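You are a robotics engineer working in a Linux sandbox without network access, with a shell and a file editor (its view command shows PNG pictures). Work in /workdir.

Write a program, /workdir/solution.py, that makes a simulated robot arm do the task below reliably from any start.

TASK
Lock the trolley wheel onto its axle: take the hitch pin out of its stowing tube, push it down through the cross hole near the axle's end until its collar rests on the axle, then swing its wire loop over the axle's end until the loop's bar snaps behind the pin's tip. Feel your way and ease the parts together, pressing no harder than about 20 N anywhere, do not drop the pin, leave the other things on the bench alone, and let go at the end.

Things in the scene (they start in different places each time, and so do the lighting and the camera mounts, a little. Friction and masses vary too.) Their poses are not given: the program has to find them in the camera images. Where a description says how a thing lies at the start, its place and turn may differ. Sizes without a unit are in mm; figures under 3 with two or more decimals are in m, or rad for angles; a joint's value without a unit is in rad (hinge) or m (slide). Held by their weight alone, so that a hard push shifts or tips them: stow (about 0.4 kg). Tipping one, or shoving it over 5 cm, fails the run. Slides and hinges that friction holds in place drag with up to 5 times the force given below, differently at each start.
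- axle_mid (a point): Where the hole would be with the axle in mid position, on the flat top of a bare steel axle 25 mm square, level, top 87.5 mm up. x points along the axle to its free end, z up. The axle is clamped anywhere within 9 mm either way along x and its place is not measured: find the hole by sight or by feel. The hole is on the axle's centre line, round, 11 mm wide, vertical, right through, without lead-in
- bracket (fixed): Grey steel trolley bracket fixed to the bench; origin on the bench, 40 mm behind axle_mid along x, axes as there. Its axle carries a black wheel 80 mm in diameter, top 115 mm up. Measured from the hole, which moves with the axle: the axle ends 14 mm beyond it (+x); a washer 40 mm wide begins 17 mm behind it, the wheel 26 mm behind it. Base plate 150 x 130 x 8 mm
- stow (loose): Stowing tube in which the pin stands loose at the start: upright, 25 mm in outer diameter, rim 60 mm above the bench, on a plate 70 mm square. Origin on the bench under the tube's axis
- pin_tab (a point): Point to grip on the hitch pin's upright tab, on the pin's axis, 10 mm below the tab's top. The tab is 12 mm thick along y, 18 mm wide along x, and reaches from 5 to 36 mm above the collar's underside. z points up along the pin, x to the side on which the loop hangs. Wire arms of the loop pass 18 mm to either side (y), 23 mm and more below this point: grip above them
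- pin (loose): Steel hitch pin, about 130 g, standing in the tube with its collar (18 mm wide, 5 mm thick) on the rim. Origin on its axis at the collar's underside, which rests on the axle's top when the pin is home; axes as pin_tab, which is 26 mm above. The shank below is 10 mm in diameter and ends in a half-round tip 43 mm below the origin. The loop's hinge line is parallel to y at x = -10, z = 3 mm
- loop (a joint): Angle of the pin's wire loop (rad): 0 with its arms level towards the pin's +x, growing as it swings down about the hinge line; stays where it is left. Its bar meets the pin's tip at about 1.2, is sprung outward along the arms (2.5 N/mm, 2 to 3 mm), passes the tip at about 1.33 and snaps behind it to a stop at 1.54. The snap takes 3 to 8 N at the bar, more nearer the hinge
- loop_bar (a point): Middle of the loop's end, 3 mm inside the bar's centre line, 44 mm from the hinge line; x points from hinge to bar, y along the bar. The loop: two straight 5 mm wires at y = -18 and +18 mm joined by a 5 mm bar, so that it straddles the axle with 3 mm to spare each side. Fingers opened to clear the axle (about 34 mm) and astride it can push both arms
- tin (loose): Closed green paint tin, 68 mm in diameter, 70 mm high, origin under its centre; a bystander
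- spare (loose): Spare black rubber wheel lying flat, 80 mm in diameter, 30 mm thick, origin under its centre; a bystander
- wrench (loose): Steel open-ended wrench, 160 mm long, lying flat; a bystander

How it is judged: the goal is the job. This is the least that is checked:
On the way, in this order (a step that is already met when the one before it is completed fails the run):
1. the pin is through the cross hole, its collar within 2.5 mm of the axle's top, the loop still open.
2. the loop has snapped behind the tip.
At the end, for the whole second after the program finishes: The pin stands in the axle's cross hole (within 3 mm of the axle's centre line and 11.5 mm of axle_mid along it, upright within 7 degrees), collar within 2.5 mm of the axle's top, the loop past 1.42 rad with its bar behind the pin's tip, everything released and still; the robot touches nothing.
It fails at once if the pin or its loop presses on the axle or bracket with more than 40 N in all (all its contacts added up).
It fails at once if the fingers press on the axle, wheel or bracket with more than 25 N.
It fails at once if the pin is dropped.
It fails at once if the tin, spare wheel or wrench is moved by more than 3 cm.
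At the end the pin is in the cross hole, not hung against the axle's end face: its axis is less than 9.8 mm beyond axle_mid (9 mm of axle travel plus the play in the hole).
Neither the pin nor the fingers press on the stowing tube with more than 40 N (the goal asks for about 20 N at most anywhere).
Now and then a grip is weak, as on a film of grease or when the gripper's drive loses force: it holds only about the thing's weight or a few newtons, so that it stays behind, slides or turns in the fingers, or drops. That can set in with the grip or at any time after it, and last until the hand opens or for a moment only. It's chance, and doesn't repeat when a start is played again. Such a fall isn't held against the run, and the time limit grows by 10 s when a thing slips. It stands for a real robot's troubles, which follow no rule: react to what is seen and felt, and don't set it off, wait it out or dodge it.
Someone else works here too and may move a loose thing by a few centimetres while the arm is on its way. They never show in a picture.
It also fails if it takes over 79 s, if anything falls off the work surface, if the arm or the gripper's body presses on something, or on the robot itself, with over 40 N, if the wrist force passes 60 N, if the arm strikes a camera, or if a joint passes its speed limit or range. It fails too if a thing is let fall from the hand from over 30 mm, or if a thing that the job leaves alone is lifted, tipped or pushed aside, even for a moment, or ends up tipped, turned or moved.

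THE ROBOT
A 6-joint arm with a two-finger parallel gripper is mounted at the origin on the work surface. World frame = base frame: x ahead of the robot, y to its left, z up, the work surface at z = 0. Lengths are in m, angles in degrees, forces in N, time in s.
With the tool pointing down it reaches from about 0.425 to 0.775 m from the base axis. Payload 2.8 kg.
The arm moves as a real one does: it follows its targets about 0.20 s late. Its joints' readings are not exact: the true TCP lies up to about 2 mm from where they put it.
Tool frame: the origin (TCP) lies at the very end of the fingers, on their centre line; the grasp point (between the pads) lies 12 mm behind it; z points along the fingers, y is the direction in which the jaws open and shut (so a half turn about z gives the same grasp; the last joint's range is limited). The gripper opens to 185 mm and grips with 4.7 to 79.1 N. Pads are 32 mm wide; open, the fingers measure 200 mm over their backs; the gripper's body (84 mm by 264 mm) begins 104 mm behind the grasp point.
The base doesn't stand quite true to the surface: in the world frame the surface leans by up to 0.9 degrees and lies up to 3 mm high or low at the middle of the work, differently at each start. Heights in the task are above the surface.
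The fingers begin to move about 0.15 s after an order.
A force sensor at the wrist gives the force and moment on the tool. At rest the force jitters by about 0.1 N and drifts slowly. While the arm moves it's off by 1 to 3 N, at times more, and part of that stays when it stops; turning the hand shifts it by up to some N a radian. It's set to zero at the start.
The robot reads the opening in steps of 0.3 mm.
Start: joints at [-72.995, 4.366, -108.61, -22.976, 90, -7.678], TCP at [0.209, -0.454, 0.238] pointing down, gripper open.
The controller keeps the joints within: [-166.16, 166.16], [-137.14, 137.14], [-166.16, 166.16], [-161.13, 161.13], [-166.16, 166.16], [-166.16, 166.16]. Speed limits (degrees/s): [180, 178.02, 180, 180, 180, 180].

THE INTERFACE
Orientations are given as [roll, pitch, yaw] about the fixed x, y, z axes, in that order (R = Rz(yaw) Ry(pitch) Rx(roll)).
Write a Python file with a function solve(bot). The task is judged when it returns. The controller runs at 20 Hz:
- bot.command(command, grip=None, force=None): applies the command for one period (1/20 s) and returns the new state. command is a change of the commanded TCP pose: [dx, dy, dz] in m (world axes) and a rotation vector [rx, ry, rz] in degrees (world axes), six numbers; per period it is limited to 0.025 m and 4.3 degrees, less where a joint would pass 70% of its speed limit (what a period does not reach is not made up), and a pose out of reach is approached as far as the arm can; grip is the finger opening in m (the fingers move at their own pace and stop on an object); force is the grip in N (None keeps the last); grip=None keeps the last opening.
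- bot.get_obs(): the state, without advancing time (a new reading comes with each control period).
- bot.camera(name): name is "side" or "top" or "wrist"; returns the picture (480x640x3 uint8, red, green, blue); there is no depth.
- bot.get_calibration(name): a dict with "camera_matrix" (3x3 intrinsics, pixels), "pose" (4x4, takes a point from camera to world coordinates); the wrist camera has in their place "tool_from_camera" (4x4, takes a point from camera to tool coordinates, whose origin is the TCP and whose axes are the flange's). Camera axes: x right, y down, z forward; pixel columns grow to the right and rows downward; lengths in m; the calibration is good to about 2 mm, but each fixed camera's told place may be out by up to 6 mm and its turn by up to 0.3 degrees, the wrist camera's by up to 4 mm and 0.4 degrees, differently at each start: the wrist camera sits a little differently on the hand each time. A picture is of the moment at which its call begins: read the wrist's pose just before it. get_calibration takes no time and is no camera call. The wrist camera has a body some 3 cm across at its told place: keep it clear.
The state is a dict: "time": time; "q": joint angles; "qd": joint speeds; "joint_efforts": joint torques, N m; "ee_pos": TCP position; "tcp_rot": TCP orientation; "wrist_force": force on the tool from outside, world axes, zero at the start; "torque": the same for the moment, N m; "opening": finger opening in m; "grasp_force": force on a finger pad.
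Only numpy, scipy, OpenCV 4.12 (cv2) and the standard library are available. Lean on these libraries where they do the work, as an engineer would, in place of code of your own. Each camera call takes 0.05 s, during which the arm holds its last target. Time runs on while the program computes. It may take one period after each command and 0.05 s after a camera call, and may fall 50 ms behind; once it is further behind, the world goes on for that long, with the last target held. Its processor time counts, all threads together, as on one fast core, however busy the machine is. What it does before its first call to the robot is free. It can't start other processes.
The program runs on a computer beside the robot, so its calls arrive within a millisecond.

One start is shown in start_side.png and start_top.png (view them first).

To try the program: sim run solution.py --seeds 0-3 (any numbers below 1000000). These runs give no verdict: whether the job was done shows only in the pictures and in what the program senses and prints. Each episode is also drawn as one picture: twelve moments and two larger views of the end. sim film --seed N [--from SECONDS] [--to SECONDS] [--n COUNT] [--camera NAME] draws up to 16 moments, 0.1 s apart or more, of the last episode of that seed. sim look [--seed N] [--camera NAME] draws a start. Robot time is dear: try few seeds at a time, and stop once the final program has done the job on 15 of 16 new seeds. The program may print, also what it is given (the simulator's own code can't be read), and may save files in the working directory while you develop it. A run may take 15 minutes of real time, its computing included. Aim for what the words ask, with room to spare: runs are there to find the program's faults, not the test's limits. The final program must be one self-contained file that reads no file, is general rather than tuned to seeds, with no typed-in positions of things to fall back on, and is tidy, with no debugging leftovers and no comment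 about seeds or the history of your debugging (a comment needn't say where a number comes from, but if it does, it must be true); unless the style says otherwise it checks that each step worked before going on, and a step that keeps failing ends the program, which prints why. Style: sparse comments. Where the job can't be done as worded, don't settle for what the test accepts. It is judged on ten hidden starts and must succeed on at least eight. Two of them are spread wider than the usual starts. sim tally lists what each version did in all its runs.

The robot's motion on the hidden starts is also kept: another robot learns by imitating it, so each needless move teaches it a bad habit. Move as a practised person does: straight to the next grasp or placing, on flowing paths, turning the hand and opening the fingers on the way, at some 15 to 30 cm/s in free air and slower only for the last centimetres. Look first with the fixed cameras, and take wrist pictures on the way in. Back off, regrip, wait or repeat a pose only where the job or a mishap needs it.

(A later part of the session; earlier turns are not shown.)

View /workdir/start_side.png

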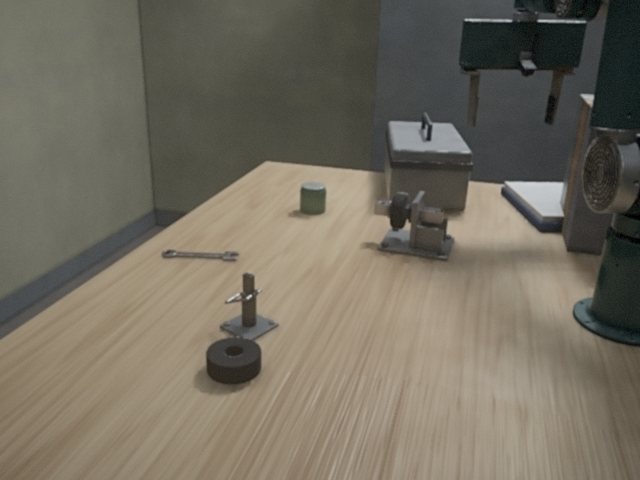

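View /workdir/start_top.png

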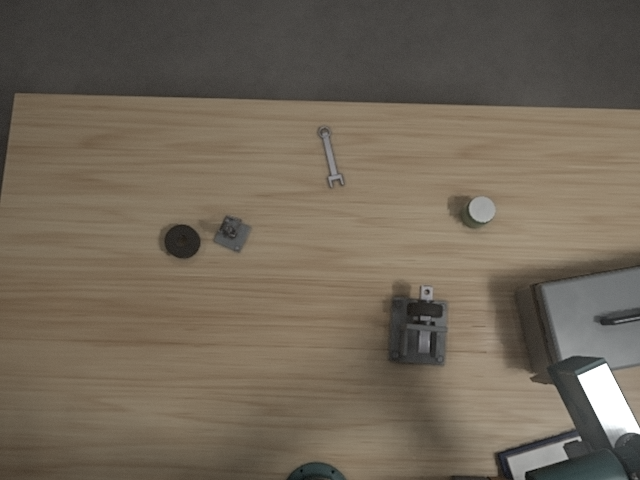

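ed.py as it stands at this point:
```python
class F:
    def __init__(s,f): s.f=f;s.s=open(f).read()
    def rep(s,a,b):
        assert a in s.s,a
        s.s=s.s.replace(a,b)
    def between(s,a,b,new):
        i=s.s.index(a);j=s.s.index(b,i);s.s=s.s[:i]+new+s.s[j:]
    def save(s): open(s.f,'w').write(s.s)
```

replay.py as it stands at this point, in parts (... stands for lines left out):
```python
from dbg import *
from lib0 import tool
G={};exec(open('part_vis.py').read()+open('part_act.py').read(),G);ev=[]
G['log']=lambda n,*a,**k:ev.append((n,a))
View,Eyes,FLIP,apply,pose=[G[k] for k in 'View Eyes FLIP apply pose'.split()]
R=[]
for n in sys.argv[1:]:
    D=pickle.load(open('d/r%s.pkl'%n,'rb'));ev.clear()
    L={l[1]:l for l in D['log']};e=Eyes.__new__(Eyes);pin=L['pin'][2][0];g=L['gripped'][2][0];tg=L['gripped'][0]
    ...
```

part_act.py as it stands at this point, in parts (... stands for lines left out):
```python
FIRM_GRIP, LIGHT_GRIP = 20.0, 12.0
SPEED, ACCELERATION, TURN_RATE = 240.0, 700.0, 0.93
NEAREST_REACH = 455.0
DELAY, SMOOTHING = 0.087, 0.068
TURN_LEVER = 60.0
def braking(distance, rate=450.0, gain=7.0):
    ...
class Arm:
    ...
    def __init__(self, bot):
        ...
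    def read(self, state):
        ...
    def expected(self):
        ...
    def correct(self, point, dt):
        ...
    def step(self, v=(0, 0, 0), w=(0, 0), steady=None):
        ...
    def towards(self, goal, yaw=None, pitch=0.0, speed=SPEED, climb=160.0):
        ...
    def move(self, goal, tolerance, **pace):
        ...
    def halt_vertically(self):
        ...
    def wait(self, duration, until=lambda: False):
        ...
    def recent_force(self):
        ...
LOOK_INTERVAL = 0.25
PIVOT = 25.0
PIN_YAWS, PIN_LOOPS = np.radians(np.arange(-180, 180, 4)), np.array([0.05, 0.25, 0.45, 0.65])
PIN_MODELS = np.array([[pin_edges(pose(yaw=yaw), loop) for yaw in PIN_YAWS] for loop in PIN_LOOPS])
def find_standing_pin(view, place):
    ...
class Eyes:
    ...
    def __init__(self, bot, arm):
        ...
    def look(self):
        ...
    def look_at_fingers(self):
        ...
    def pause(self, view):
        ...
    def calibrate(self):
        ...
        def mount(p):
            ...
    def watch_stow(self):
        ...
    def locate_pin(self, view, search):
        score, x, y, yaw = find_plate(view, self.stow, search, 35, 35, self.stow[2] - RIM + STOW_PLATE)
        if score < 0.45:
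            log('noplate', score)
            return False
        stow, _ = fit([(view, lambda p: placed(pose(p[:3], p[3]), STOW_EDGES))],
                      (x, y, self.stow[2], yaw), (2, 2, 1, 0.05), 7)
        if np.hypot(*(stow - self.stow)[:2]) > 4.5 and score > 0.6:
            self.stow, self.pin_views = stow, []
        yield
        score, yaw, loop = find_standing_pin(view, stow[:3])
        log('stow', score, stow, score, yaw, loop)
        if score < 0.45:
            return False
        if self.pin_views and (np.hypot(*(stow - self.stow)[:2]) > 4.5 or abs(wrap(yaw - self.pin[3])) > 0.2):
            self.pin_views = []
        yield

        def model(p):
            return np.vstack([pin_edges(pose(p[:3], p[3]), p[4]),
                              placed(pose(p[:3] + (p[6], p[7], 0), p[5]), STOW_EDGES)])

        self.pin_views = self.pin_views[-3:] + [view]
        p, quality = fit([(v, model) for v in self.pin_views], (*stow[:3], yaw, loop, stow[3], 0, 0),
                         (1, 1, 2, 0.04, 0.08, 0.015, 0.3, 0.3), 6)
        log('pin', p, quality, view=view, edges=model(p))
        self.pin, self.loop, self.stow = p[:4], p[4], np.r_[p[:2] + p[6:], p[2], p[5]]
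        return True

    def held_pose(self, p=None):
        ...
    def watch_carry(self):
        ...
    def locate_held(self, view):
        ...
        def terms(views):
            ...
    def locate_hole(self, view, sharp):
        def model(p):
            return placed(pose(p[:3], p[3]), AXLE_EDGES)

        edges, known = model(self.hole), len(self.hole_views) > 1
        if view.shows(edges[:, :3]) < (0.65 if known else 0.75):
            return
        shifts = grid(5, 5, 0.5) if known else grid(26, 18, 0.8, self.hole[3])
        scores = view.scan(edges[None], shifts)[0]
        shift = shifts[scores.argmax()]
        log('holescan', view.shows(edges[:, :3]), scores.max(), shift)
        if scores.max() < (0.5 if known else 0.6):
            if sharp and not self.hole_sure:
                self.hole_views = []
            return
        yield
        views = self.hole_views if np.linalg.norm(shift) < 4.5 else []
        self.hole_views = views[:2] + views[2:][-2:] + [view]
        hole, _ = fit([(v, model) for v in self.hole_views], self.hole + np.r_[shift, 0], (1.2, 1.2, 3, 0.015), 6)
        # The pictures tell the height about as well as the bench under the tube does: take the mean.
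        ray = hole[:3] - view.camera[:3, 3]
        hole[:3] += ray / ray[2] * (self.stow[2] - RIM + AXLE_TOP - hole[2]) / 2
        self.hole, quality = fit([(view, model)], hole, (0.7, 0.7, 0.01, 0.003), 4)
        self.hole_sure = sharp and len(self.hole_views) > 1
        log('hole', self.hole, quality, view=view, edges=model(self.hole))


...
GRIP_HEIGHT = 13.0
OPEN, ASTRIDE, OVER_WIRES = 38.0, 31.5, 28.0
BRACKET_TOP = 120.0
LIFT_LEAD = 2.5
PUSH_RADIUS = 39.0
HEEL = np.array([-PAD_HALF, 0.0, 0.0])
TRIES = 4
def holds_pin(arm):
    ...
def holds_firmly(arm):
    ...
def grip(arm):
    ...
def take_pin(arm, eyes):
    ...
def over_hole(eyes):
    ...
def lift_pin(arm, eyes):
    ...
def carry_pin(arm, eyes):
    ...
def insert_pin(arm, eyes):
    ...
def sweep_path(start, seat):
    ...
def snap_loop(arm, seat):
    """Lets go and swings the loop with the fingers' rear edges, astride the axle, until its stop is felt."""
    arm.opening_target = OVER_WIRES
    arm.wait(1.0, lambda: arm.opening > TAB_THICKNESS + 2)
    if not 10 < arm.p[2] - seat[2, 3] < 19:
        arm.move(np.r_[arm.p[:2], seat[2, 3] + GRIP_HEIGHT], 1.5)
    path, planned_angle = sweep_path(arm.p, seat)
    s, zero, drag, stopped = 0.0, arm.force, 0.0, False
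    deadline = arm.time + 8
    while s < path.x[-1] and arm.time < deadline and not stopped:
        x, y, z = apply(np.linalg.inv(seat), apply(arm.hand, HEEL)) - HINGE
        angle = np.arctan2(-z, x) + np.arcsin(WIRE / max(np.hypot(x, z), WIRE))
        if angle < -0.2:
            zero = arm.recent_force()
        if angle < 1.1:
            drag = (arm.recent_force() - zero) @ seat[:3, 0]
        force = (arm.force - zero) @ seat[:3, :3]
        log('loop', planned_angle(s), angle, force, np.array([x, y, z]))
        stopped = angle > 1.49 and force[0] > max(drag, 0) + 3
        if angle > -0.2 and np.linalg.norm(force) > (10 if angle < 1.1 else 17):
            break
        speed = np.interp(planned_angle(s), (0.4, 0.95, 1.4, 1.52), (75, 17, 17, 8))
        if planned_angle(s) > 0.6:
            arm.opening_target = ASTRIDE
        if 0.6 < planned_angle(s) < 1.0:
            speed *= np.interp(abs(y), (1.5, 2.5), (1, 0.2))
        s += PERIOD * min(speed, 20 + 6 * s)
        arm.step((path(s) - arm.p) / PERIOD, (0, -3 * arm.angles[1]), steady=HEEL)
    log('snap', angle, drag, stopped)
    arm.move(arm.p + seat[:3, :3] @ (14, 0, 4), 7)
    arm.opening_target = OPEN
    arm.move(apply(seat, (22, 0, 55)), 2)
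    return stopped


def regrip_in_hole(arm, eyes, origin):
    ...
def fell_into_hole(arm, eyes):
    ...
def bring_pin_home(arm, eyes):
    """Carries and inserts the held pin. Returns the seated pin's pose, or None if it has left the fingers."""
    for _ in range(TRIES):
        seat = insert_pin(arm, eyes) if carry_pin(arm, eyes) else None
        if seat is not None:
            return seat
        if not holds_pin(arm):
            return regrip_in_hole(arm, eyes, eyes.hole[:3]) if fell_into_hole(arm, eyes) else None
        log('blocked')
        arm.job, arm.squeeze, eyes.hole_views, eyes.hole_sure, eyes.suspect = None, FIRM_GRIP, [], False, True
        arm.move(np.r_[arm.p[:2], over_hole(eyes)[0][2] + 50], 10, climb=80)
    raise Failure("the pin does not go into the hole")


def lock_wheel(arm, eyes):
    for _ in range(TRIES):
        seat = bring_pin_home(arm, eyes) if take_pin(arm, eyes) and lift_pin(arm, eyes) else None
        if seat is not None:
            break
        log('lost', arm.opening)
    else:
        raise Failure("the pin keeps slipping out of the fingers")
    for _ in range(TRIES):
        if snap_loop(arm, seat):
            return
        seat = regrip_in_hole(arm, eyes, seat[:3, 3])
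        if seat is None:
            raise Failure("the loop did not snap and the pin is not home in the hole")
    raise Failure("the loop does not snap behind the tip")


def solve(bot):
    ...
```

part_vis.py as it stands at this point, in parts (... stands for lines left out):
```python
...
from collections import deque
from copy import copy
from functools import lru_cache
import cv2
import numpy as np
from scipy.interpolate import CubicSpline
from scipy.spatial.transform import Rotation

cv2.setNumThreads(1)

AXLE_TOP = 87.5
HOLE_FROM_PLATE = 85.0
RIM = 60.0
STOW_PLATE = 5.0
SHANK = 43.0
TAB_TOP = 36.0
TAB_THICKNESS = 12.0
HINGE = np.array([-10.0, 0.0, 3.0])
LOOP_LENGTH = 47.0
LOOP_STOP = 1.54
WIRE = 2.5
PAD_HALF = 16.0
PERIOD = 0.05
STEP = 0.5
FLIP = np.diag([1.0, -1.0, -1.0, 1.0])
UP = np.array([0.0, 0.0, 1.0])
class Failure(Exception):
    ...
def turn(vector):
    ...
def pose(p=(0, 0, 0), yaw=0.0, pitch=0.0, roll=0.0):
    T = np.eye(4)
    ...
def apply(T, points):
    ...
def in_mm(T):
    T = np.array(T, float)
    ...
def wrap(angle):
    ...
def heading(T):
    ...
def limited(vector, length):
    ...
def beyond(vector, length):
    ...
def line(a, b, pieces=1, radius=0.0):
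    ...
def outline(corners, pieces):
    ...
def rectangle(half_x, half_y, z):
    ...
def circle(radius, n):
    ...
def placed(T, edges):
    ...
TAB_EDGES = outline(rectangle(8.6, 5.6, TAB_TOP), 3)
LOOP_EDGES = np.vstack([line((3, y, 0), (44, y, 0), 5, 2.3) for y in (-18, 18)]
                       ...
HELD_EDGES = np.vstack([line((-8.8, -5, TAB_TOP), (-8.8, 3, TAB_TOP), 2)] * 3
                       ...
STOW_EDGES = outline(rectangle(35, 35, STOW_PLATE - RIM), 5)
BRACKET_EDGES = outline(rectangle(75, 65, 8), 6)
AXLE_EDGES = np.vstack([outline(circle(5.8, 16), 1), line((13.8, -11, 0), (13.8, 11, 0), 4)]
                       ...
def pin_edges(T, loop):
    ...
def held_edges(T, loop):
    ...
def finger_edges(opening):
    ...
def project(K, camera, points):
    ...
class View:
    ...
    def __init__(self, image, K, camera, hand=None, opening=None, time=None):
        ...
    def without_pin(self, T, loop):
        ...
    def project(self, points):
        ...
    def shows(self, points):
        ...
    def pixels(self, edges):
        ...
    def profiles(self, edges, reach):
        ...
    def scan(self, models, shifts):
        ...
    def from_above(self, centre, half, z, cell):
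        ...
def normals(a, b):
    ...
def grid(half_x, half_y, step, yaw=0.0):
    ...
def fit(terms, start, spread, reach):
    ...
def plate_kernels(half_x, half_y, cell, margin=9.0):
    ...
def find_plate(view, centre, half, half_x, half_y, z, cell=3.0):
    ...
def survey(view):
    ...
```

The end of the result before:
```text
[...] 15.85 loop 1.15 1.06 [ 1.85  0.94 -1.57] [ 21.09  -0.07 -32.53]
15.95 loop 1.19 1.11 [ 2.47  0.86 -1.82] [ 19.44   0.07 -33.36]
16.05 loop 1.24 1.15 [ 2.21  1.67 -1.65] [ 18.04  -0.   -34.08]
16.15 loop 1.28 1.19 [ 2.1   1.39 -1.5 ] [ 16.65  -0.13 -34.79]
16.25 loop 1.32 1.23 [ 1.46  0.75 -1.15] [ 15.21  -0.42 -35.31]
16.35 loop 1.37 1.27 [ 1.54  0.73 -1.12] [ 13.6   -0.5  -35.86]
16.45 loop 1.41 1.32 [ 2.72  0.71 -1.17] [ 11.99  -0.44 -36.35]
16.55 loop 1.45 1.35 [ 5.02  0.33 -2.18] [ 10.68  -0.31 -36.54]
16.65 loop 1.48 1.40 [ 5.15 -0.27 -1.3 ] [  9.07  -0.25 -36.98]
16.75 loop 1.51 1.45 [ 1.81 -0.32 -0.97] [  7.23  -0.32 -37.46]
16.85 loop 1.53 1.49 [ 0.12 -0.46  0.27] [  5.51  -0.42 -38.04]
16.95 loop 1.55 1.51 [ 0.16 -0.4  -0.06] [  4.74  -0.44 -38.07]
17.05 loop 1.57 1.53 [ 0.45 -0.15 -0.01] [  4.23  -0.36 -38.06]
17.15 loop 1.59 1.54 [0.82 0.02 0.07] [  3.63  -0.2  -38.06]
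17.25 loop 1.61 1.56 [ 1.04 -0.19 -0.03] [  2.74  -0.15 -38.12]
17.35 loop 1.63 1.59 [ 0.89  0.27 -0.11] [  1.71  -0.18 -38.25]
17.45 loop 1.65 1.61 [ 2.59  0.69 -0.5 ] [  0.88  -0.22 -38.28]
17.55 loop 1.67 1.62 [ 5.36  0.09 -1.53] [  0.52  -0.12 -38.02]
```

```bash
cd /workdir; python3 - <<'E'
from ed import F
f=F('part_act.py')
f.rep("(0.4, 0.95, 1.4, 1.52), (75, 17, 17, 8)","(0.3, 0.6, 0.95, 1.4, 1.52), (70, 42, 17, 17, 8)")
f.rep("""        if not holds_pin(arm):
            return regrip_in_hole(arm, eyes, eyes.hole[:3]) if fell_into_hole(arm, eyes) else None
""","""        if not holds_pin(arm):
            if np.hypot(*(arm.hand[:2, 3] - eyes.stow[:2])) < 30:
                return None
            seat = regrip_in_hole(arm, eyes, eyes.hole[:3]) if fell_into_hole(arm, eyes) else None
            if seat is None:
                raise Failure("the pin slipped out and lies loose, where it cannot be picked up by its tab")
            return seat
""")
f.rep('''"""Carries and inserts the held pin. Returns the seated pin's pose, or None if it has left the fingers."""''','''"""Carries and inserts the held pin. Returns the seated pin's pose, or None if it slipped out over the tube."""''')
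f.save()
base=open('part_vis.py').read()+f.s
log=open('part_log.py').read()
T={}
T['A']='''
_sv=survey
def survey(v):
    h,s=_sv(v);s[:2]+=(35,-30);return h,s
_ip=insert_pin;N=[0]
def insert_pin(arm,eyes):
    N[0]+=1;arm.job=None
    eyes.hole[:2]+=(0,7.5) if N[0]==1 else (-2.2,2.0)
    return _ip(arm,eyes)
'''
T['B']='''
_st=Arm.step;N=[0]
_ip=insert_pin
def insert_pin(arm,eyes):
    def step(self,*a,**k):
        if N[0]<4 and self.hand[2,3]<eyes.hole[2]+57-10:
            N[0]+=1;self.opening_target=15. if N[0]<4 else 0.
        _st(self,*a,**k)
    Arm.step=step
    return _ip(arm,eyes)
'''
T['C']='''
_sl=snap_loop;N=[0]
def snap_loop(arm,seat):
    N[0]+=1
    return _sl(arm,seat@pose((0,4.5*(N[0]==1),0)))
'''
for k,v in T.items(): open('test%s.py'%k,'w').write(base+v+log)
E
for k in A B C; do sim run test$k.py --seeds 17-17 | grep -v "^1 run"; done
```

```text
seed 17: ran (20.95 s)
  peaks (forces smoothed over 0.04 s; joint_speed as a share of its limit): {'wrist_N': 11.9, 'joint_speed': 0.23}
  printed:
    record 26
    0.00 survey [523.96 150.83  87.5   -0.15] [482.   -54.    60.     0.39]
    2.90 pin [455.97 -33.13  60.56  -0.1    0.46   0.39   0.     0.41] 0.68
    3.75 gripped [ -0.21   0.07 -14.73] 11.86 19.97
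    9.30 blocked
    10.85 hole [538.43 143.27  91.34  -0.14] 0.69
    11.85 ins 0.46 3.43 [ 0.2  -0.07  0.27] [-0.04 -0.02] [0. 0. 0. 0.]
    14.50 seat 44.01 [ 1.04 -1.59] [ -0.26   0.26 -14.73   0.  ]
    18.20 snap 1.57 2.07 True
    sweep |y| early 1.7 astride 0.5; snap force 4.9 min grasp 12.0
    min scores {'stow': 0.59, 'holescan': 0.86, 'held': 0.56} slipgain 0.04 views 9
seed 17 drawn, picture: /workdir/pics/film_29_17.png
seed 17: ran (15.3 s)
  peaks (forces smoothed over 0.04 s; joint_speed as a share of its limit): {'wrist_N': 14.66, 'joint_speed': 0.23}
  printed:
    record 27
    0.00 survey [523.96 150.83  87.5   -0.15] [447.   -24.    60.     0.39]
    2.90 pin [455.94 -33.17  60.53  -0.1    0.46   0.39  -0.07   0.49] 0.67
    3.75 gripped [ -0.19  -0.   -14.65] 11.86 19.95
    6.35 hole [537.3  143.39  89.38  -0.14] 0.65
    7.35 ins 0.45 3.44 [0.07 0.17 0.29] [-0.04 -0.12] [0. 0. 0. 0.]
    8.40 seat 25.92 [ 0.18 -0.16] [ -0.29   0.13 -14.65   0.  ]
    12.55 snap 1.58 2.43 True
    sweep |y| early 1.8 astride 0.6; snap force 5.5 min grasp 11.9
    min scores {'stow': 0.56, 'holescan': 0.87, 'held': 0.61} slipgain 0.01 views 6
seed 17 drawn, picture: /workdir/pics/film_30_17.png
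seed 17: ran (22.4 s)
  peaks (forces smoothed over 0.04 s; joint_speed as a share of its limit): {'wrist_N': 16.62, 'joint_speed': 0.23}
  printed:
    record 28
    0.00 survey [523.96 150.83  87.5   -0.15] [447.   -24.    60.     0.39]
    2.90 pin [455.94 -33.17  60.53  -0.1    0.46   0.39  -0.07   0.49] 0.67
    3.75 gripped [ -0.19  -0.   -14.65] 11.86 19.95
    6.35 hole [537.3  143.39  89.38  -0.14] 0.65
    7.35 ins 0.45 3.44 [0.07 0.17 0.29] [-0.04 -0.12] [0. 0. 0. 0.]
    9.50 seat 42.12 [ 0.59 -0.12] [ -0.29   0.13 -14.65   0.  ]
    11.80 snap 1.00 4.83 False
    15.45 seat 42.17 [ 1.44 -0.27] [  0.     0.   -19.37   0.  ]
    19.65 snap 1.61 2.60 True
    sweep |y| early 2.0 astride 0.6; snap force 5.8 min grasp 12.0
    min scores {'stow': 0.56, 'holescan': 0.87, 'held': 0.61} slipgain 0.01 views 6
seed 17 drawn, picture: /workdir/pics/film_31_17.png
```

```bash
cd /workdir; python3 - <<'E'
base=open('part_vis.py').read()+open('part_act.py').read()
log=open('part_log.py').read()
T={}
T['B']='''
_st=Arm.step;N=[0]
_ip=insert_pin
def insert_pin(arm,eyes):
    def step(self,*a,**k):
        if N[0]<7 and self.hand[2,3]<eyes.hole[2]+57-4:
            N[0]+=1;self.opening_target=15. if N[0]<7 else 0.
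        _st(self,*a,**k)
    Arm.step=step
    return _ip(arm,eyes)
'''
T['D']='''
_st=Arm.step;N=[0]
_cp=carry_pin
def carry_pin(arm,eyes):
    def step(self,*a,**k):
        N[0]+=1
        if N[0] in (12,13):self.opening_target=12.3 if N[0]==12 else 0.
        _st(self,*a,**k)
    Arm.step=step
    return _cp(arm,eyes)
'''
for k,v in T.items(): open('test%s.py'%k,'w').write(base+v+log)
E
for k in B D; do sim run test$k.py --seeds 17-17 | grep -v "^1 run"; done
```

```text
seed 17: ran (18.35 s)
  peaks (forces smoothed over 0.04 s; joint_speed as a share of its limit): {'wrist_N': 8.88, 'joint_speed': 0.23}
  printed:
    record 29
    0.00 survey [523.96 150.83  87.5   -0.15] [447.   -24.    60.     0.39]
    2.90 pin [455.94 -33.17  60.53  -0.1    0.46   0.39  -0.07   0.49] 0.67
    3.75 gripped [ -0.19  -0.   -14.65] 11.86 19.95
    6.35 hole [537.3  143.39  89.38  -0.14] 0.65
    7.35 ins 0.45 3.44 [0.07 0.17 0.29] [-0.04 -0.12] [0. 0. 0. 0.]
    8.95 inhole 0.69 0.00
    11.50 seat 43.12 [ 0.98 -0.3 ] [  0.     0.   -19.41   0.  ]
    15.60 snap 1.59 2.00 True
    sweep |y| early 1.8 astride 0.6; snap force 7.3 min grasp 0.0
    min scores {'stow': 0.56, 'holescan': 0.87, 'held': 0.61} slipgain 0.01 views 6
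seed 17 drawn, picture: /workdir/pics/film_32_17.png
seed 17: ran (16.05 s)
  peaks (forces smoothed over 0.04 s; joint_speed as a share of its limit): {'wrist_N': 8.4, 'joint_speed': 0.23}
  printed:
    record 30
    0.00 survey [523.96 150.83  87.5   -0.15] [447.   -24.    60.     0.39]
    2.90 pin [455.94 -33.17  60.53  -0.1    0.46   0.39  -0.07   0.49] 0.67
    3.75 gripped [ -0.19  -0.   -14.65] 11.86 19.95
    6.35 hole [537.3  143.39  89.38  -0.14] 0.65
    7.35 ins 0.45 3.44 [0.07 0.17 0.29] [-0.04 -0.12] [0. 0. 0. 0.]
    9.50 seat 42.12 [ 0.59 -0.12] [ -0.29   0.13 -14.65   0.  ]
    13.30 snap 1.58 2.22 True
    sweep |y| early 1.8 astride 0.5; snap force 5.5 min grasp 12.0
    min scores {'stow': 0.56, 'holescan': 0.87, 'held': 0.61} slipgain 0.01 views 6
seed 17 drawn, picture: /workdir/pics/film_33_17.png
```

```bash
cd /workdir; sed -i 's/if N\[0\] in (12,13):self.opening_target=12.3 if N\[0\]==12 else 0./if N[0] in (12,13,14):self.opening_target=14. if N[0]<14 else 0./' testD.py; sim run testD.py --seeds 17-17
cat > build.py <<'E'
import re
s=open('part_vis.py').read()+open('part_act.py').read()
s=re.sub(r"(?m)^ *log\(.*\n","",s)
open('solution.py','w').write(s)
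open('dev.py','w').write(open('part_vis.py').read()+open('part_act.py').read()+open('part_log.py').read())
E
python3 build.py; sed -n '/the arm$/,$p' solution.py; awk 'length>120' solution.py
```

```text
seed 17: ran (7.6 s, 0.05 s of it while the program computed)
  peaks (forces smoothed over 0.04 s; joint_speed as a share of its limit): {'wrist_N': 4.99, 'joint_speed': 0.23}
  printed:
    Stopped: the pin slipped out and lies loose, where it cannot be picked up by its tab
    record 31
    0.00 survey [523.96 150.83  87.5   -0.15] [447.   -24.    60.     0.39]
    2.95 pin [456.   -33.16  60.53  -0.11   0.46   0.39  -0.     0.53] 0.68
    3.80 gripped [ -0.2    0.02 -14.68] 11.86 19.95
    5.40 hole [537.52 143.21  89.92  -0.15] 0.64
    6.00 inhole 0.40 1.47
    sweep |y| early 0.0 astride 0.0; snap force 0.0 min grasp 0.0
    min scores {'stow': 0.58, 'holescan': 0.84, 'held': 0.05} slipgain 0.06 views 3
seed 17 drawn, picture: /workdir/pics/film_34_17.png
1 run
# ---------------------------------------------------------------- the arm

FIRM_GRIP, LIGHT_GRIP = 20.0, 12.0
SPEED, ACCELERATION, TURN_RATE = 240.0, 700.0, 0.93
NEAREST_REACH = 455.0
DELAY, SMOOTHING = 0.087, 0.068
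TURN_LEVER = 60.0


def braking(distance, rate=450.0, gain=7.0):
    return np.sqrt(2 * rate * distance + (rate / gain) ** 2) - rate / gain


class Arm:
    """Follows a smooth reference (p, yaw, pitch) and gives each period's spare time to the generator `job`."""

    def __init__(self, bot):
        self.bot = bot
        self.read(bot.get_obs())
        self.p, self.angles = self.hand[:3, 3].copy(), np.array([heading(self.hand), 0.0])
        self.v, self.w, self.trim, self.bias = np.zeros(3), np.zeros(2), np.zeros(3), np.zeros(4)
        self.sent, self.sent_time = pose(self.p, *self.angles), self.time
        self.history = deque([(self.time, self.sent.copy())], 16)
        self.forces, self.errors = deque([self.force], 6), deque([np.zeros(4)] * 12, 12)
        self.speeds = deque([0.0] * 16, 16)
        self.opening_target, self.squeeze, self.job = self.opening, FIRM_GRIP, None

    def read(self, state):
        self.time, self.force = state["time"], np.array(state["wrist_force"])
        self.opening, self.grasp_force = 1000 * state["opening"], state["grasp_force"]
        tool = pose(1000 * np.array(state["ee_pos"]))
        tool[:3, :3] = Rotation.from_euler("xyz", state["tcp_rot"], degrees=True).as_matrix()
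        self.hand = tool @ FLIP

    def expected(self):
        """Where a frictionless arm with the same lag would be by now."""
        times, poses = (np.array(x) for x in zip(*self.history))
        x = np.maximum(self.time - times[1:] - DELAY, 0) / SMOOTHING
        return poses[0] + np.tensordot(1 - (1 + x) * np.exp(-x), np.diff(poses, axis=0), 1)

    def correct(self, point, dt):
        """Stiffens the arm sideways at a point of the hand, and makes up what the controller has left out."""
        expected = self.expected()
        error = apply(expected, point) - apply(self.hand, point)
        self.errors.append(np.r_[error, TURN_LEVER * wrap(heading(expected) - heading(self.hand))])
        self.bias += 1.2 * dt * beyond(np.median(self.errors, 0), np.interp(max(self.speeds), (15, 60), (1, 6)))
        gain = np.interp(np.hypot(*self.v[:2]), (70, 140), (0.7, 0))
        self.trim += 0.5 * (gain * limited(error * (1, 1, 0), 3.0) - self.trim)

    def step(self, v=(0, 0, 0), w=(0, 0), steady=None):
        """One period at velocity v and turn rates w; steady is a point of the hand to keep on its path."""
        self.read(self.bot.get_obs())
        dt = np.clip(self.time - self.sent_time, PERIOD, 2 * PERIOD)
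        self.v = self.v + limited(v - self.v, ACCELERATION * dt)
        self.w = self.w + limited(w - self.w, 4.0 * dt)
        self.p, self.angles = self.p + self.v * dt, self.angles + self.w * dt
        self.speeds.append(np.linalg.norm(self.v))
        if steady is not None:
            self.correct(steady, dt)
        shift, twist = self.trim + self.bias[:3], self.bias[3] / TURN_LEVER
        target = pose(self.p + shift, self.angles[0] + twist, self.angles[1])
        move = limited(target[:3, 3] - self.sent[:3, 3], 19.0)
        spin = limited(cv2.Rodrigues(target[:3, :3] @ self.sent[:3, :3].T)[0].ravel(), np.radians(3.4))
        self.sent[:3, 3] += move
        self.sent[:3, :3] = turn(spin) @ self.sent[:3, :3]
        self.sent_time = self.time
        self.history.append((self.time, pose(self.sent[:3, 3] - shift, heading(self.sent) - twist, self.angles[1])))
        self.read(self.bot.command([*move / 1000, *np.degrees(spin)], self.opening_target / 1000, self.squeeze))
        self.forces.append(self.force)
        if self.job:
            next(self.job, None)

    def towards(self, goal, yaw=None, pitch=0.0, speed=SPEED, climb=160.0):
        """Velocity and turn rates that arrive at goal, keeping out of the unreachable zone near the base."""
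        gap = goal - self.p
        distance = np.hypot(*gap[:2])
        ahead = self.p[:2] + limited(gap[:2], 150)
        ahead *= max(1.0, min(NEAREST_REACH, np.hypot(*goal[:2])) / np.linalg.norm(ahead))
        v = np.r_[limited(100 * (ahead - self.p[:2]), min(speed, braking(distance))),
                  np.sign(gap[2]) * min(climb, braking(abs(gap[2])))]
        swing = np.array([0.0 if yaw is None else wrap(yaw) - self.angles[0], pitch - self.angles[1]])
        return limited(v, 280), limited(swing * np.clip(1.5 * speed / max(distance, 1), 0.8, 6), TURN_RATE)

    def move(self, goal, tolerance, **pace):
        while np.linalg.norm(goal - self.p) > tolerance:
            self.step(*self.towards(goal, pitch=self.angles[1], **pace))

    def halt_vertically(self):
        """Takes back the lead that the target has over the lagging hand."""
        self.p[2], self.v[2] = self.hand[2, 3], 0.0

    def wait(self, duration, until=lambda: False):
        end = self.time + duration
        while self.time < end and not until():
            self.step()
        return until()

    def recent_force(self):
        return np.median(self.forces, 0)


# ---------------------------------------------------------------- tracking with the wrist camera

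LOOK_INTERVAL = 0.25
PIVOT = 25.0
PIN_YAWS, PIN_LOOPS = np.radians(np.arange(-180, 180, 4)), np.array([0.05, 0.25, 0.45, 0.65])
PIN_MODELS = np.array([[pin_edges(pose(yaw=yaw), loop) for yaw in PIN_YAWS] for loop in PIN_LOOPS])


def find_standing_pin(view, place):
    """Score, yaw and loop angle of an upright pin whose origin is at place."""
    models = (PIN_MODELS + np.r_[place, place, 0]).reshape(-1, *PIN_MODELS.shape[2:])
    scores = view.scan(models, grid(1, 1, 1)).max(1).reshape(PIN_MODELS.shape[:2])
    i, j = np.unravel_index(scores.argmax(), scores.shape)
    return scores[i, j], PIN_YAWS[j], PIN_LOOPS[i]


class Eyes:
    """Estimates of stow, pin and hole (x, y, z, yaw) and of the held pin in the hand (x, y, z, pitch).

    The generators do about one period's worth of computing between yields, so that the arm moves on.
    """

    def __init__(self, bot, arm):
        self.bot, self.arm = bot, arm
        top, wrist = bot.get_calibration("top"), bot.get_calibration("wrist")
        self.K = np.array(wrist["camera_matrix"])
        self.told = self.mount = FLIP @ in_mm(wrist["tool_from_camera"])
        self.open_fingers = self.look_at_fingers()
        self.hole, self.stow = survey(View(bot.camera("top"), np.array(top["camera_matrix"]), in_mm(top["pose"])))
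        self.pin, self.held, self.loop = None, None, None
        self.pin_views, self.held_views, self.hole_views = [], [], []
        self.suspect, self.slipped, self.hole_sure = False, False, False

    def look(self):
        arm = self.arm
        arm.read(self.bot.get_obs())
        return View(self.bot.camera("wrist"), self.K, arm.hand @ self.mount, arm.hand, arm.opening, arm.time)

    def look_at_fingers(self):
        self.arm.read(self.bot.get_obs())
        return View(self.bot.camera("wrist"), self.K, self.told, opening=self.arm.opening)

    def pause(self, view):
        while self.arm.time < view.time + LOOK_INTERVAL - 1e-6:
            yield

    def calibrate(self):
        """Finds how the camera really sits on the hand from the fingers, seen wide open and nearly shut."""
        def mount(p):
            return pose(p[:3]) @ self.told @ pose(yaw=p[3])

        while abs(self.arm.opening - self.arm.opening_target) > 1.5:
            yield
        terms = [(view, lambda p, e=finger_edges(view.opening): placed(self.told @ np.linalg.inv(mount(p)), e))
                 for view in (self.open_fingers, self.look_at_fingers())]
        p, quality = fit(terms, np.zeros(4), (2.5, 2.5, 2.5, 0.004), 15)
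        self.mount = mount(p)
        yield

    def watch_stow(self):
        if self.mount is self.told:
            yield from self.calibrate()
        misses = 0
        while True:
            uv = project(self.K, self.arm.hand @ self.mount, self.stow[:3])
            if 30 < uv[0] < 610 and 30 < uv[1] < 370:
                view = self.look()
                found = yield from self.locate_pin(view, 111 if misses < 4 else 180)
                misses = 0 if found else misses + 1
                yield from self.pause(view)
            else:
                yield

    def locate_pin(self, view, search):
        score, x, y, yaw = find_plate(view, self.stow, search, 35, 35, self.stow[2] - RIM + STOW_PLATE)
        if score < 0.45:
            return False
        stow, _ = fit([(view, lambda p: placed(pose(p[:3], p[3]), STOW_EDGES))],
                      (x, y, self.stow[2], yaw), (2, 2, 1, 0.05), 7)
        if np.hypot(*(stow - self.stow)[:2]) > 4.5 and score > 0.6:
            self.stow, self.pin_views = stow, []
        yield
        score, yaw, loop = find_standing_pin(view, stow[:3])
        if score < 0.45:
            return False
        if self.pin_views and (np.hypot(*(stow - self.stow)[:2]) > 4.5 or abs(wrap(yaw - self.pin[3])) > 0.2):
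            self.pin_views = []
        yield

        def model(p):
            return np.vstack([pin_edges(pose(p[:3], p[3]), p[4]),
                              placed(pose(p[:3] + (p[6], p[7], 0), p[5]), STOW_EDGES)])

        self.pin_views = self.pin_views[-3:] + [view]
        p, quality = fit([(v, model) for v in self.pin_views], (*stow[:3], yaw, loop, stow[3], 0, 0),
                         (1, 1, 2, 0.04, 0.08, 0.015, 0.3, 0.3), 6)
        self.pin, self.loop, self.stow = p[:4], p[4], np.r_[p[:2] + p[6:], p[2], p[5]]
        return True

    def held_pose(self, p=None):
        x, y, z, pitch = self.held if p is None else p[:4]
        return pose((x, y, z + PIVOT), pitch=pitch) @ pose((0, 0, -PIVOT))

    def watch_carry(self):
        while True:
            view, speed = self.look(), self.arm.speeds[-4]
            yield from self.locate_held(view)
            yield from self.locate_hole(view.without_pin(view.hand @ self.held_pose(), self.loop), speed < 130)
            yield from self.pause(view)

    def locate_held(self, view):
        """Follows the pin in the fingers. A much better fit farther off, twice running, means it has slipped."""
        def terms(views):
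            return [(v, lambda p, v=v: held_edges(v.hand @ self.held_pose(p), p[4])) for v in views]

        before = np.r_[self.held, self.loop]
        _, quality = fit(terms([view]), before, (0.6, 0.3, 0.01, 0.001, 0.1), 14)
        far, far_quality = fit(terms([view]), before, (0.6, 0.3, 7, 0.07, 0.04), 14)
        moved = before[2] - far[2] > 3 or abs(far[3] - before[3]) > 0.04 or self.slipped
        odd = moved and far_quality > quality + 0.13
        yield
        if odd and self.suspect:
            self.held, self.loop, self.held_views, self.slipped = far[:4], far[4], [view], True
        elif not odd:
            self.held_views = self.held_views[-3:] + [view]
            spread = (1, 0.3, 1, 0.01, 0.05) if self.slipped else (1, 0.3, 0.01, 0.001, 0.08)
            p, _ = fit(terms(self.held_views), before, spread, 9)
            self.held, self.loop = p[:4], p[4]
            yield
        self.suspect = odd

    def locate_hole(self, view, sharp):
        def model(p):
            return placed(pose(p[:3], p[3]), AXLE_EDGES)

        edges, known = model(self.hole), len(self.hole_views) > 1
        if view.shows(edges[:, :3]) < (0.65 if known else 0.75):
            return
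        shifts = grid(5, 5, 0.5) if known else grid(26, 18, 0.8, self.hole[3])
        scores = view.scan(edges[None], shifts)[0]
        shift = shifts[scores.argmax()]
        if scores.max() < (0.5 if known else 0.6):
            if sharp and not self.hole_sure:
                self.hole_views = []
            return
        yield
        views = self.hole_views if np.linalg.norm(shift) < 4.5 else []
        self.hole_views = views[:2] + views[2:][-2:] + [view]
        hole, _ = fit([(v, model) for v in self.hole_views], self.hole + np.r_[shift, 0], (1.2, 1.2, 3, 0.015), 6)
        # The pictures tell the height about as well as the bench under the tube does: take the mean.
        ray = hole[:3] - view.camera[:3, 3]
        hole[:3] += ray / ray[2] * (self.stow[2] - RIM + AXLE_TOP - hole[2]) / 2
        self.hole, quality = fit([(view, model)], hole, (0.7, 0.7, 0.01, 0.003), 4)
        self.hole_sure = sharp and len(self.hole_views) > 1


# ---------------------------------------------------------------- the job

GRIP_HEIGHT = 13.0
OPEN, ASTRIDE, OVER_WIRES = 38.0, 31.5, 28.0
BRACKET_TOP = 120.0
LIFT_LEAD = 2.5
PUSH_RADIUS = 39.0
HEEL = np.array([-PAD_HALF, 0.0, 0.0])
TRIES = 4


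def holds_pin(arm):
    return arm.opening > TAB_THICKNESS - 3


def holds_firmly(arm):
    return arm.grasp_force > 0.75 * arm.squeeze


def grip(arm):
    arm.opening_target, arm.squeeze = 0.0, FIRM_GRIP
    return arm.wait(0.9, lambda: abs(arm.opening - TAB_THICKNESS) < 1.5 and holds_firmly(arm))


def take_pin(arm, eyes):
    """Flies to the tube, steering by the wrist pictures, and grips the tab."""
    arm.opening_target, arm.job, eyes.pin_views = OPEN, eyes.watch_stow(), []
    begun = arm.time
    while arm.time < begun + 8:
        x, y, z, yaw = eyes.pin if eyes.pin is not None else (*eyes.stow[:3], 0.0)
        if not eyes.pin_views:
            x, y = eyes.stow[:2]
        sure = len(eyes.pin_views) > 1 and arm.time < eyes.pin_views[-1].time + 0.8
        miss = np.hypot(x - arm.p[0], y - arm.p[1]) + 40 * abs(wrap(yaw - arm.angles[0]))
        if sure and miss < 4 and arm.p[2] < z + TAB_TOP - 8:
            arm.job = None
        height = np.interp(miss, (4, 8, 30, 200), (GRIP_HEIGHT, 50, 90, 180))
        if arm.job and not sure:
            height = max(height, min(75, arm.p[2] - z) if arm.time < begun + 0.8 else 75)
        if not arm.job and miss < 1 and arm.hand[2, 3] < z + GRIP_HEIGHT + 5:
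            break
        if arm.hand[2, 3] < z + TAB_TOP + 5 and arm.force[2] - arm.recent_force()[2] > 8:
            arm.halt_vertically()
            arm.move(arm.p + 60 * UP, 10)
            return False
        v, w = arm.towards(np.array([x, y, z + height]), yaw)
        arm.step(v, w if eyes.pin is not None else limited(w, 0.3), steady=(0, 0, 0))
    else:
        raise Failure("the pin is not to be seen in its tube")
    if not grip(arm):
        return False
    inside = apply(np.linalg.inv(arm.hand), eyes.pin[:3])
    eyes.held, eyes.held_views, eyes.slipped = np.array([inside[0], 0, inside[2], 0]), [], False
    if not eyes.hole_views:
        eyes.hole[2] = z - RIM + AXLE_TOP
    return True


def over_hole(eyes):
    """Hand position, yaw and pitch that put the upright pin's tip at the hole's mouth; the tip in the hand."""
    tip = apply(eyes.held_pose(), (0, 0, -SHANK))
    yaw, pitch = eyes.hole[3], -eyes.held[3]
    return eyes.hole[:3] - apply(pose(yaw=yaw, pitch=pitch), tip), yaw, pitch, tip


def lift_pin(arm, eyes):
    """Draws the pin out of the tube, or sets it back if the grip weakens."""
    start = arm.p.copy()
    # Joint friction pulls a rising hand towards the base.
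    line_up = start + np.r_[limited(start[:2], LIFT_LEAD), 0]
    while holds_firmly(arm) and (left := eyes.stow[2] + 12 + SHANK - eyes.held[2] - arm.p[2]) > 0:
        arm.step(np.r_[8 * (line_up - arm.p)[:2], np.interp(left, (20, 50), (150, 70))])
    if holds_firmly(arm):
        return True
    arm.halt_vertically()
    arm.wait(0.35)
    zero = arm.recent_force()
    while holds_pin(arm) and arm.p[2] > start[2] + 1 and arm.force[2] < zero[2] + 3:
        arm.step(*arm.towards(start, climb=12))
    arm.halt_vertically()
    arm.opening_target = OPEN
    arm.wait(0.6, lambda: arm.opening > OPEN - 5)
    return False


def carry_pin(arm, eyes):
    """Brings the tip over the hole, steering by the wrist pictures."""
    arm.job = eyes.watch_carry()
    deadline, firm = arm.time + 10, holds_firmly(arm)
    while holds_pin(arm):
        goal, yaw, pitch, tip = over_hole(eyes)
        miss = np.hypot(*(goal - arm.p)[:2]) + 40 * abs(wrap(yaw - arm.angles[0]))
        height = np.interp(miss, (1.5, 4, 20, 50), (0, 18, 42, 52))
        if holds_firmly(arm) != firm:
            firm, eyes.slipped, eyes.suspect = not firm, True, True
        if not eyes.hole_sure or eyes.suspect:
            height = max(height, 46)
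        if miss < 3 and height < 18 and arm.p[2] < goal[2] + 10:
            return True
        if arm.time > deadline:
            raise Failure("the cross hole is not to be seen")
        speed = SPEED
        if miss > 25 and arm.p[2] + tip[2] < BRACKET_TOP + 5:
            x, y, _ = apply(np.linalg.inv(pose(eyes.hole[:3], yaw)), arm.p)
            speed = min(SPEED, braking(max(np.hypot(max(abs(x + 60) - 40, 0), max(abs(y) - 45, 0)) - 40, 0)))
        arm.step(*arm.towards(goal + height * UP, yaw, pitch, speed), steady=tip)
    return False


def insert_pin(arm, eyes):
    """Lowers the pin, giving way to side forces, until the collar is felt. Returns the seated pin's pose."""
    goal, yaw, pitch, tip = over_hole(eyes)
    zero, touched = arm.recent_force(), False
    deepest, progress_time = -np.inf, arm.time
    while holds_pin(arm) and arm.time < progress_time + 2 and deepest < SHANK + 14:
        if arm.job:
            goal, yaw, pitch, tip = over_hole(eyes)
        depth = eyes.hole[2] - apply(arm.hand, tip)[2]
        if depth > deepest + 0.7:
            deepest, progress_time = depth, arm.time
        if depth > -12:
            arm.job = None
        if depth < -3 and not touched:
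            zero = arm.recent_force()
        force = arm.force - zero
        eyes.slipped |= not holds_firmly(arm)
        if depth > 8:
            arm.squeeze = LIGHT_GRIP
        if force[2] > 4 and depth > SHANK - 5.5 or force[2] > 7 and depth > 15:
            arm.halt_vertically()
            seat = (arm.hand @ eyes.held_pose())[:3, 3]
            seat[2] = eyes.hole[2] + np.clip(seat[2] - eyes.hole[2], -3, 3)
            return pose(seat, yaw)
        touched |= depth > 8 or np.linalg.norm(force) > (1.5 if depth > -3 else 4)
        v, w = arm.towards(goal, yaw, pitch)
        if touched:
            v[:2] = limited(beyond(force[:2], 0.8 if depth < 8 else 3.0), 5)
        pace = np.interp(goal[2] - arm.p[2], (-10, -3, 5, 13, 31, 40.5), (40, 11, 11, 45, 45, 5.5))
        v[2] = -min(pace, 10 if eyes.slipped else pace) * np.clip(1 - force[2] / 9, -0.5, 1)
        if force[2] > 12:
            arm.halt_vertically()
        arm.step(v, w, steady=None if touched else tip)
    return None


def sweep_path(start, seat):
    """The TCP's spline over its length, from the tab out over the hinge and round with the loop; loop angles."""
    angles = np.arange(0.3, LOOP_STOP + 0.25, 0.1)
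    arc = [HINGE + apply(pose(pitch=a), (PUSH_RADIUS, 0, WIRE)) for a in angles]
    points = np.vstack([start, apply(seat, np.array([(2, 0, 15), (19, 0, 8), *arc]) - HEEL)])
    knots = np.r_[0, np.cumsum(np.linalg.norm(np.diff(points, axis=0), axis=1))]
    return CubicSpline(knots, points), lambda s: np.interp(s, knots[3:], angles)


def snap_loop(arm, seat):
    """Lets go and swings the loop with the fingers' rear edges, astride the axle, until its stop is felt."""
    arm.opening_target = OVER_WIRES
    arm.wait(1.0, lambda: arm.opening > TAB_THICKNESS + 2)
    if not 10 < arm.p[2] - seat[2, 3] < 19:
        arm.move(np.r_[arm.p[:2], seat[2, 3] + GRIP_HEIGHT], 1.5)
    path, planned_angle = sweep_path(arm.p, seat)
    s, zero, drag, stopped = 0.0, arm.force, 0.0, False
    deadline = arm.time + 8
    while s < path.x[-1] and arm.time < deadline and not stopped:
        x, y, z = apply(np.linalg.inv(seat), apply(arm.hand, HEEL)) - HINGE
        angle = np.arctan2(-z, x) + np.arcsin(WIRE / max(np.hypot(x, z), WIRE))
        if angle < -0.2:
            zero = arm.recent_force()
        if angle < 1.1:
            drag = (arm.recent_force() - zero) @ seat[:3, 0]
        force = (arm.force - zero) @ seat[:3, :3]
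        stopped = angle > 1.49 and force[0] > max(drag, 0) + 3
        if angle > -0.2 and np.linalg.norm(force) > (10 if angle < 1.1 else 17):
            break
        speed = np.interp(planned_angle(s), (0.3, 0.6, 0.95, 1.4, 1.52), (70, 42, 17, 17, 8))
        if planned_angle(s) > 0.6:
            arm.opening_target = ASTRIDE
        if 0.6 < planned_angle(s) < 1.0:
            speed *= np.interp(abs(y), (1.5, 2.5), (1, 0.2))
        s += PERIOD * min(speed, 20 + 6 * s)
        arm.step((path(s) - arm.p) / PERIOD, (0, -3 * arm.angles[1]), steady=HEEL)
    arm.move(arm.p + seat[:3, :3] @ (14, 0, 4), 7)
    arm.opening_target = OPEN
    arm.move(apply(seat, (22, 0, 55)), 2)
    return stopped


def regrip_in_hole(arm, eyes, origin):
    """Grips a pin that stands in the hole, which squares it to the axle, and presses it home."""
    arm.job, arm.opening_target = None, OPEN
    for height, climb in ((50, 160), (GRIP_HEIGHT + 5, 40)):
        goal, zero = origin + height * UP, arm.recent_force()
        while np.linalg.norm(goal - arm.p) > 0.5 or abs(arm.angles[1]) > 0.01:
            arm.step(*arm.towards(goal, eyes.hole[3], climb=climb), steady=(0, 0, 0))
            if arm.force[2] > zero[2] + 7:
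                arm.move(arm.p + 30 * UP, 5)
                return None
    arm.wait(0.2)
    if not grip(arm):
        return None
    eyes.held = np.array([0, 0, origin[2] - arm.hand[2, 3], 0])
    return insert_pin(arm, eyes)


def fell_into_hole(arm, eyes):
    arm.job, arm.opening_target = None, OPEN
    if np.hypot(*(arm.p - eyes.hole[:3])[:2]) > 30:
        return False
    arm.move(np.r_[arm.p[:2], max(arm.p[2], eyes.hole[2] + 80)], 2)
    arm.wait(0.8, lambda: arm.opening > OPEN - 1)
    score, yaw, _ = find_standing_pin(eyes.look(), eyes.hole[:3])
    return score > 0.42 and abs(wrap(yaw - eyes.hole[3])) < 0.6


def bring_pin_home(arm, eyes):
    """Carries and inserts the held pin. Returns the seated pin's pose, or None if it slipped out over the tube."""
    for _ in range(TRIES):
        seat = insert_pin(arm, eyes) if carry_pin(arm, eyes) else None
        if seat is not None:
            return seat
        if not holds_pin(arm):
            if np.hypot(*(arm.hand[:2, 3] - eyes.stow[:2])) < 30:
                return None
            seat = regrip_in_hole(arm, eyes, eyes.hole[:3]) if fell_into_hole(arm, eyes) else None
            if seat is None:
                raise Failure("the pin slipped out and lies loose, where it cannot be picked up by its tab")
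            return seat
        arm.job, arm.squeeze, eyes.hole_views, eyes.hole_sure, eyes.suspect = None, FIRM_GRIP, [], False, True
        arm.move(np.r_[arm.p[:2], over_hole(eyes)[0][2] + 50], 10, climb=80)
    raise Failure("the pin does not go into the hole")


def lock_wheel(arm, eyes):
    for _ in range(TRIES):
        seat = bring_pin_home(arm, eyes) if take_pin(arm, eyes) and lift_pin(arm, eyes) else None
        if seat is not None:
            break
    else:
        raise Failure("the pin keeps slipping out of the fingers")
    for _ in range(TRIES):
        if snap_loop(arm, seat):
            return
        seat = regrip_in_hole(arm, eyes, seat[:3, 3])
        if seat is None:
            raise Failure("the loop did not snap and the pin is not home in the hole")
    raise Failure("the loop does not snap behind the tip")


def solve(bot):
    arm = Arm(bot)
    try:
        eyes = Eyes(bot, arm)
        lock_wheel(arm, eyes)
    except Failure as reason:
        print("Stopped:", reason)
    arm.job = None
    arm.wait(0.25)


plate_kernels(35, 35, 3.0)
plate_kernels(75, 65, 4.0)
        return ((across ** 2 - along ** 2) / (gx ** 2 + gy ** 2 + 0.02 ** 2)).sum(1) / np.maximum(seen, 0.7 * a.shape[1])
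```

```bash
cd /workdir; python3 - <<'E'
from ed import F
v=F('part_vis.py')
v.rep("HOLE_FROM_PLATE = 85.0","HOLE_FROM_PLATE = 90.0")
v.rep("""        return ((across ** 2 - along ** 2) / (gx ** 2 + gy ** 2 + 0.02 ** 2)).sum(1) / np.maximum(seen, 0.7 * a.shape[1])""",
"""        agreement = (across ** 2 - along ** 2) / (gx ** 2 + gy ** 2 + 0.02 ** 2)
        return agreement.sum(1) / np.maximum(seen, 0.7 * a.shape[1])""")
v.save()
f=F('part_act.py');rep=f.rep
f.between("        while abs(self.arm.opening - self.arm.opening_target)","    def watch_stow",'''        while self.mount is self.told:
            if abs(self.arm.opening - self.arm.opening_target) < 1.5:
                terms = [(v, lambda p, e=finger_edges(v.opening): placed(self.told @ np.linalg.inv(mount(p)), e))
                         for v in (self.open_fingers, self.look_at_fingers())]
                p, quality = fit(terms, np.zeros(4), (2.5, 2.5, 2.5, 0.004), 15)
                log('cal', p, quality)
                if quality > 0.7:
                    self.mount = mount(p)
            yield

''')
rep("""        if self.mount is self.told:
            yield from self.calibrate()
""","""        yield from self.calibrate()
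""")
rep("p, quality = fit([(v, model) for v in self.pin_views], (*stow[:3], yaw, loop, stow[3], 0, 0),\n                         (1,","p, _ = fit([(v, model) for v in self.pin_views], (*stow[:3], yaw, loop, stow[3], 0, 0),\n                   (1,")
rep("log('pin', p, quality,","log('pin', p, _,")
rep("self.hole, quality = fit(","self.hole, _ = fit(");rep("log('hole', self.hole, quality,","log('hole', self.hole, _,")
rep("(*eyes.stow[:3], 0.0)","(*eyes.stow[:3], eyes.hole[3])")
rep("BRACKET_TOP = 120.0\n","")
f.between("def carry_pin(","def insert_pin(",'''def safe_speed(eyes, tip):
    """Slows a low tip so that it is above the wheel and the upright before it gets to them."""
    x, y, z = apply(np.linalg.inv(pose(eyes.hole[:3], eyes.hole[3])), tip)
    if z > 36 or np.hypot(x, y) < 25:
        return SPEED
    clearance = np.hypot(max(abs(x + 60) - 40, 0), max(abs(y) - 45, 0)) - 40
    return min(SPEED, braking(max(clearance, 0)))


def carry_pin(arm, eyes):
    """Brings the tip over the hole, steering by the wrist pictures. False if the pin leaves the fingers."""
    arm.job = eyes.watch_carry()
    deadline, firm, unseen = arm.time + 10, holds_firmly(arm), 0
    while holds_pin(arm):
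        goal, yaw, pitch, tip = over_hole(eyes)
        miss = np.hypot(*(goal - arm.p)[:2]) + 40 * abs(wrap(yaw - arm.angles[0]))
        height = np.interp(miss, (1.5, 4, 20, 50), (0, 18, 42, 52))
        if holds_firmly(arm) != firm:
            firm, eyes.slipped, eyes.suspect = not firm, True, True
        if not eyes.hole_sure or eyes.suspect:
            height = max(height, 46)
        if miss < 3 and height < 18 and arm.p[2] < goal[2] + 10:
            return True
        if arm.time > deadline:
            raise Failure("the cross hole is not to be seen")
        unseen = 0 if eyes.hole_sure else unseen + (miss < 3)
        if unseen > 16:
            goal = apply(pose(goal, yaw), (-12, 0, 25))
        speed = safe_speed(eyes, apply(pose(arm.p, *arm.angles), tip))
        arm.step(*arm.towards(goal + height * UP, yaw, pitch, speed), steady=tip)
    return False


''')
rep("s, zero, drag, stopped = 0.0, arm.force, 0.0, False","s, zero, drag, peak, snapped, stopped = 0.0, arm.force, 0.0, 0.0, False, False")
rep("""        stopped = angle > 1.49 and force[0] > max(drag, 0) + 3
""","""        if angle > 1.1:
            peak = max(peak, force[0])
            snapped |= angle > 1.3 and force[0] < peak - 2
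        stopped = angle > (1.48 if snapped else 1.6) and force[0] > max(drag, 0) + 3
""")
rep("log('snap', angle, drag, stopped)","log('snap', angle, drag, snapped, stopped)")
rep("""        log('blocked')
""","""        print("The pin did not go in; looking again.")
""")
rep("""        log('lost', arm.opening)
""","""        print("The grip did not hold; gripping again.")
""")
rep("""        seat = regrip_in_hole(arm, eyes, seat[:3, 3])
""","""        print("The loop did not snap; squaring the pin and trying again.")
        seat = regrip_in_hole(arm, eyes, seat[:3, 3])
""")
rep("""        lock_wheel(arm, eyes)
    except""","""        lock_wheel(arm, eyes)
        print("The pin is home and its loop is against the stop.")
    except""")
rep("""            arm.squeeze = LIGHT_GRIP
""","""            arm.squeeze = LIGHT_GRIP  # the pads then slide before the collar can press hard
""")
rep("""        if force[2] > 4 and depth > SHANK - 5.5 or force[2] > 7 and depth > 15:""","""        if (force[2] > 4 and depth > SHANK - 5.5) or (force[2] > 7 and depth > 15):""")
f.save()
E
python3 build.py; awk 'length>120' solution.py; grep -n "log(" solution.py; sim run dev.py --seeds 19-22 | grep -v drawn
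```

```text
149:        self.log = cv2.LUT(image, np.log(np.arange(256, dtype=np.float32) + 25))
seed 19: ran (17.35 s)
  peaks (forces smoothed over 0.04 s; joint_speed as a share of its limit): {'wrist_N': 9.9, 'joint_speed': 0.2}
  printed:
    The pin is home and its loop is against the stop.
    record 35
    0.00 survey [466.52 -60.57  87.5   -0.44] [552.   189.    60.    -0.26]
    3.75 pin [550.11 184.19  63.47  -0.39   0.33  -0.27   0.48   0.28] 0.51
    4.75 gripped [ -0.09   0.06 -14.56] 11.86 19.95
    7.35 hole [461.99 -67.2   88.06  -0.46] 0.69
    8.35 ins 0.20 3.19 [-0.05  0.26  0.32] [ 0.09 -0.27] [0. 0. 0. 0.]
    10.65 seat 42.67 [ 0.25 -0.23] [ -0.85   0.29 -14.56  -0.  ]
    14.60 snap 1.62 1.51 True True
    sweep |y| early 1.4 astride 0.4; snap force 4.5 min grasp 12.0
    min scores {'stow': 0.53, 'holescan': 0.7, 'held': 0.66} slipgain 0.03 views 5
seed 20: ran (17.4 s)
  peaks (forces smoothed over 0.04 s; joint_speed as a share of its limit): {'wrist_N': 9.78, 'joint_speed': 0.25}
  printed:
    The pin is home and its loop is against the stop.
    record 34
    0.00 survey [ 621.7  -257.02   87.5     0.02] [525.   180.    60.    -0.79]
    3.90 pin [525.9  184.17  59.24   0.48   0.19   0.71   0.14  -0.28] 0.51
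    4.75 gripped [ -0.04   0.27 -14.79] 11.86 19.94
    8.10 hole [ 606.88 -251.9    89.01    0.03] 0.93
    9.10 ins 0.50 3.49 [0.36 0.11 0.19] [ 0.05 -0.24] [0. 0. 0. 0.]
    11.00 seat 40.55 [ 0.74 -0.28] [  0.13   0.2  -14.79   0.  ]
    14.65 snap 1.56 0.67 True True
    sweep |y| early 1.8 astride 0.6; snap force 6.1 min grasp 12.0
    min scores {'stow': 0.54, 'holescan': 0.88, 'held': 0.59} slipgain 0.07 views 5
seed 21: ran (16.95 s, 0.05 s of it while the program computed)
  peaks (forces smoothed over 0.04 s; joint_speed as a share of its limit): {'wrist_N': 10.24, 'joint_speed': 0.3}
  printed:
    The pin is home and its loop is against the stop.
    record 32
    0.00 survey [650.31 132.48  87.5   -0.43] [465.   -27.    60.    -0.52]
    2.95 pin [460.45 -34.64  64.62   0.06   0.22  -0.52  -0.05   0.15] 0.57
    3.85 gripped [ -0.08   0.15 -14.48] 11.86 19.95
    6.45 hole [646.98 128.96  89.85  -0.41] 0.67
    7.45 ins 0.41 3.42 [ 0.05 -0.27  0.1 ] [ 0.04 -0.26] [0. 0. 0. 0.]
    10.15 seat 44.48 [ 0.51 -1.23] [  0.68  -0.68 -14.47   0.  ]
    14.20 snap 1.62 0.69 True True
    sweep |y| early 2.2 astride 0.6; snap force 5.2 min grasp 12.0
    min scores {'stow': 0.54, 'holescan': 0.79, 'held': 0.66} slipgain 0.07 views 6
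seed 22: ran (17.4 s)
  peaks (forces smoothed over 0.04 s; joint_speed as a share of its limit): {'wrist_N': 15.05, 'joint_speed': 0.21}
  printed:
    The pin is home and its loop is against the stop.
    record 33
    0.00 survey [465.26 -46.51  87.5    0.15] [522.   135.    60.     0.26]
    3.70 pin [523.92 136.37  58.07   0.27   0.23   0.3    0.02   0.21] 0.51
    4.55 gripped [ -0.05   0.15 -14.6 ] 11.86 19.92
    7.65 hole [458.07 -47.11  86.6    0.15] 0.44
    8.60 ins 0.32 3.38 [-0.1   0.05  0.02] [ 0.05 -0.57] [0. 0. 0. 0.]
    10.80 seat 42.84 [ 0.4 -0.2] [ -0.35   0.11 -14.6   -0.  ]
    14.65 snap 1.60 3.18 True True
    sweep |y| early 1.5 astride 0.4; snap force 5.7 min grasp 11.9
    min scores {'stow': 0.71, 'holescan': 0.73, 'held': 0.52} slipgain 0.16 views 4
4 run
```

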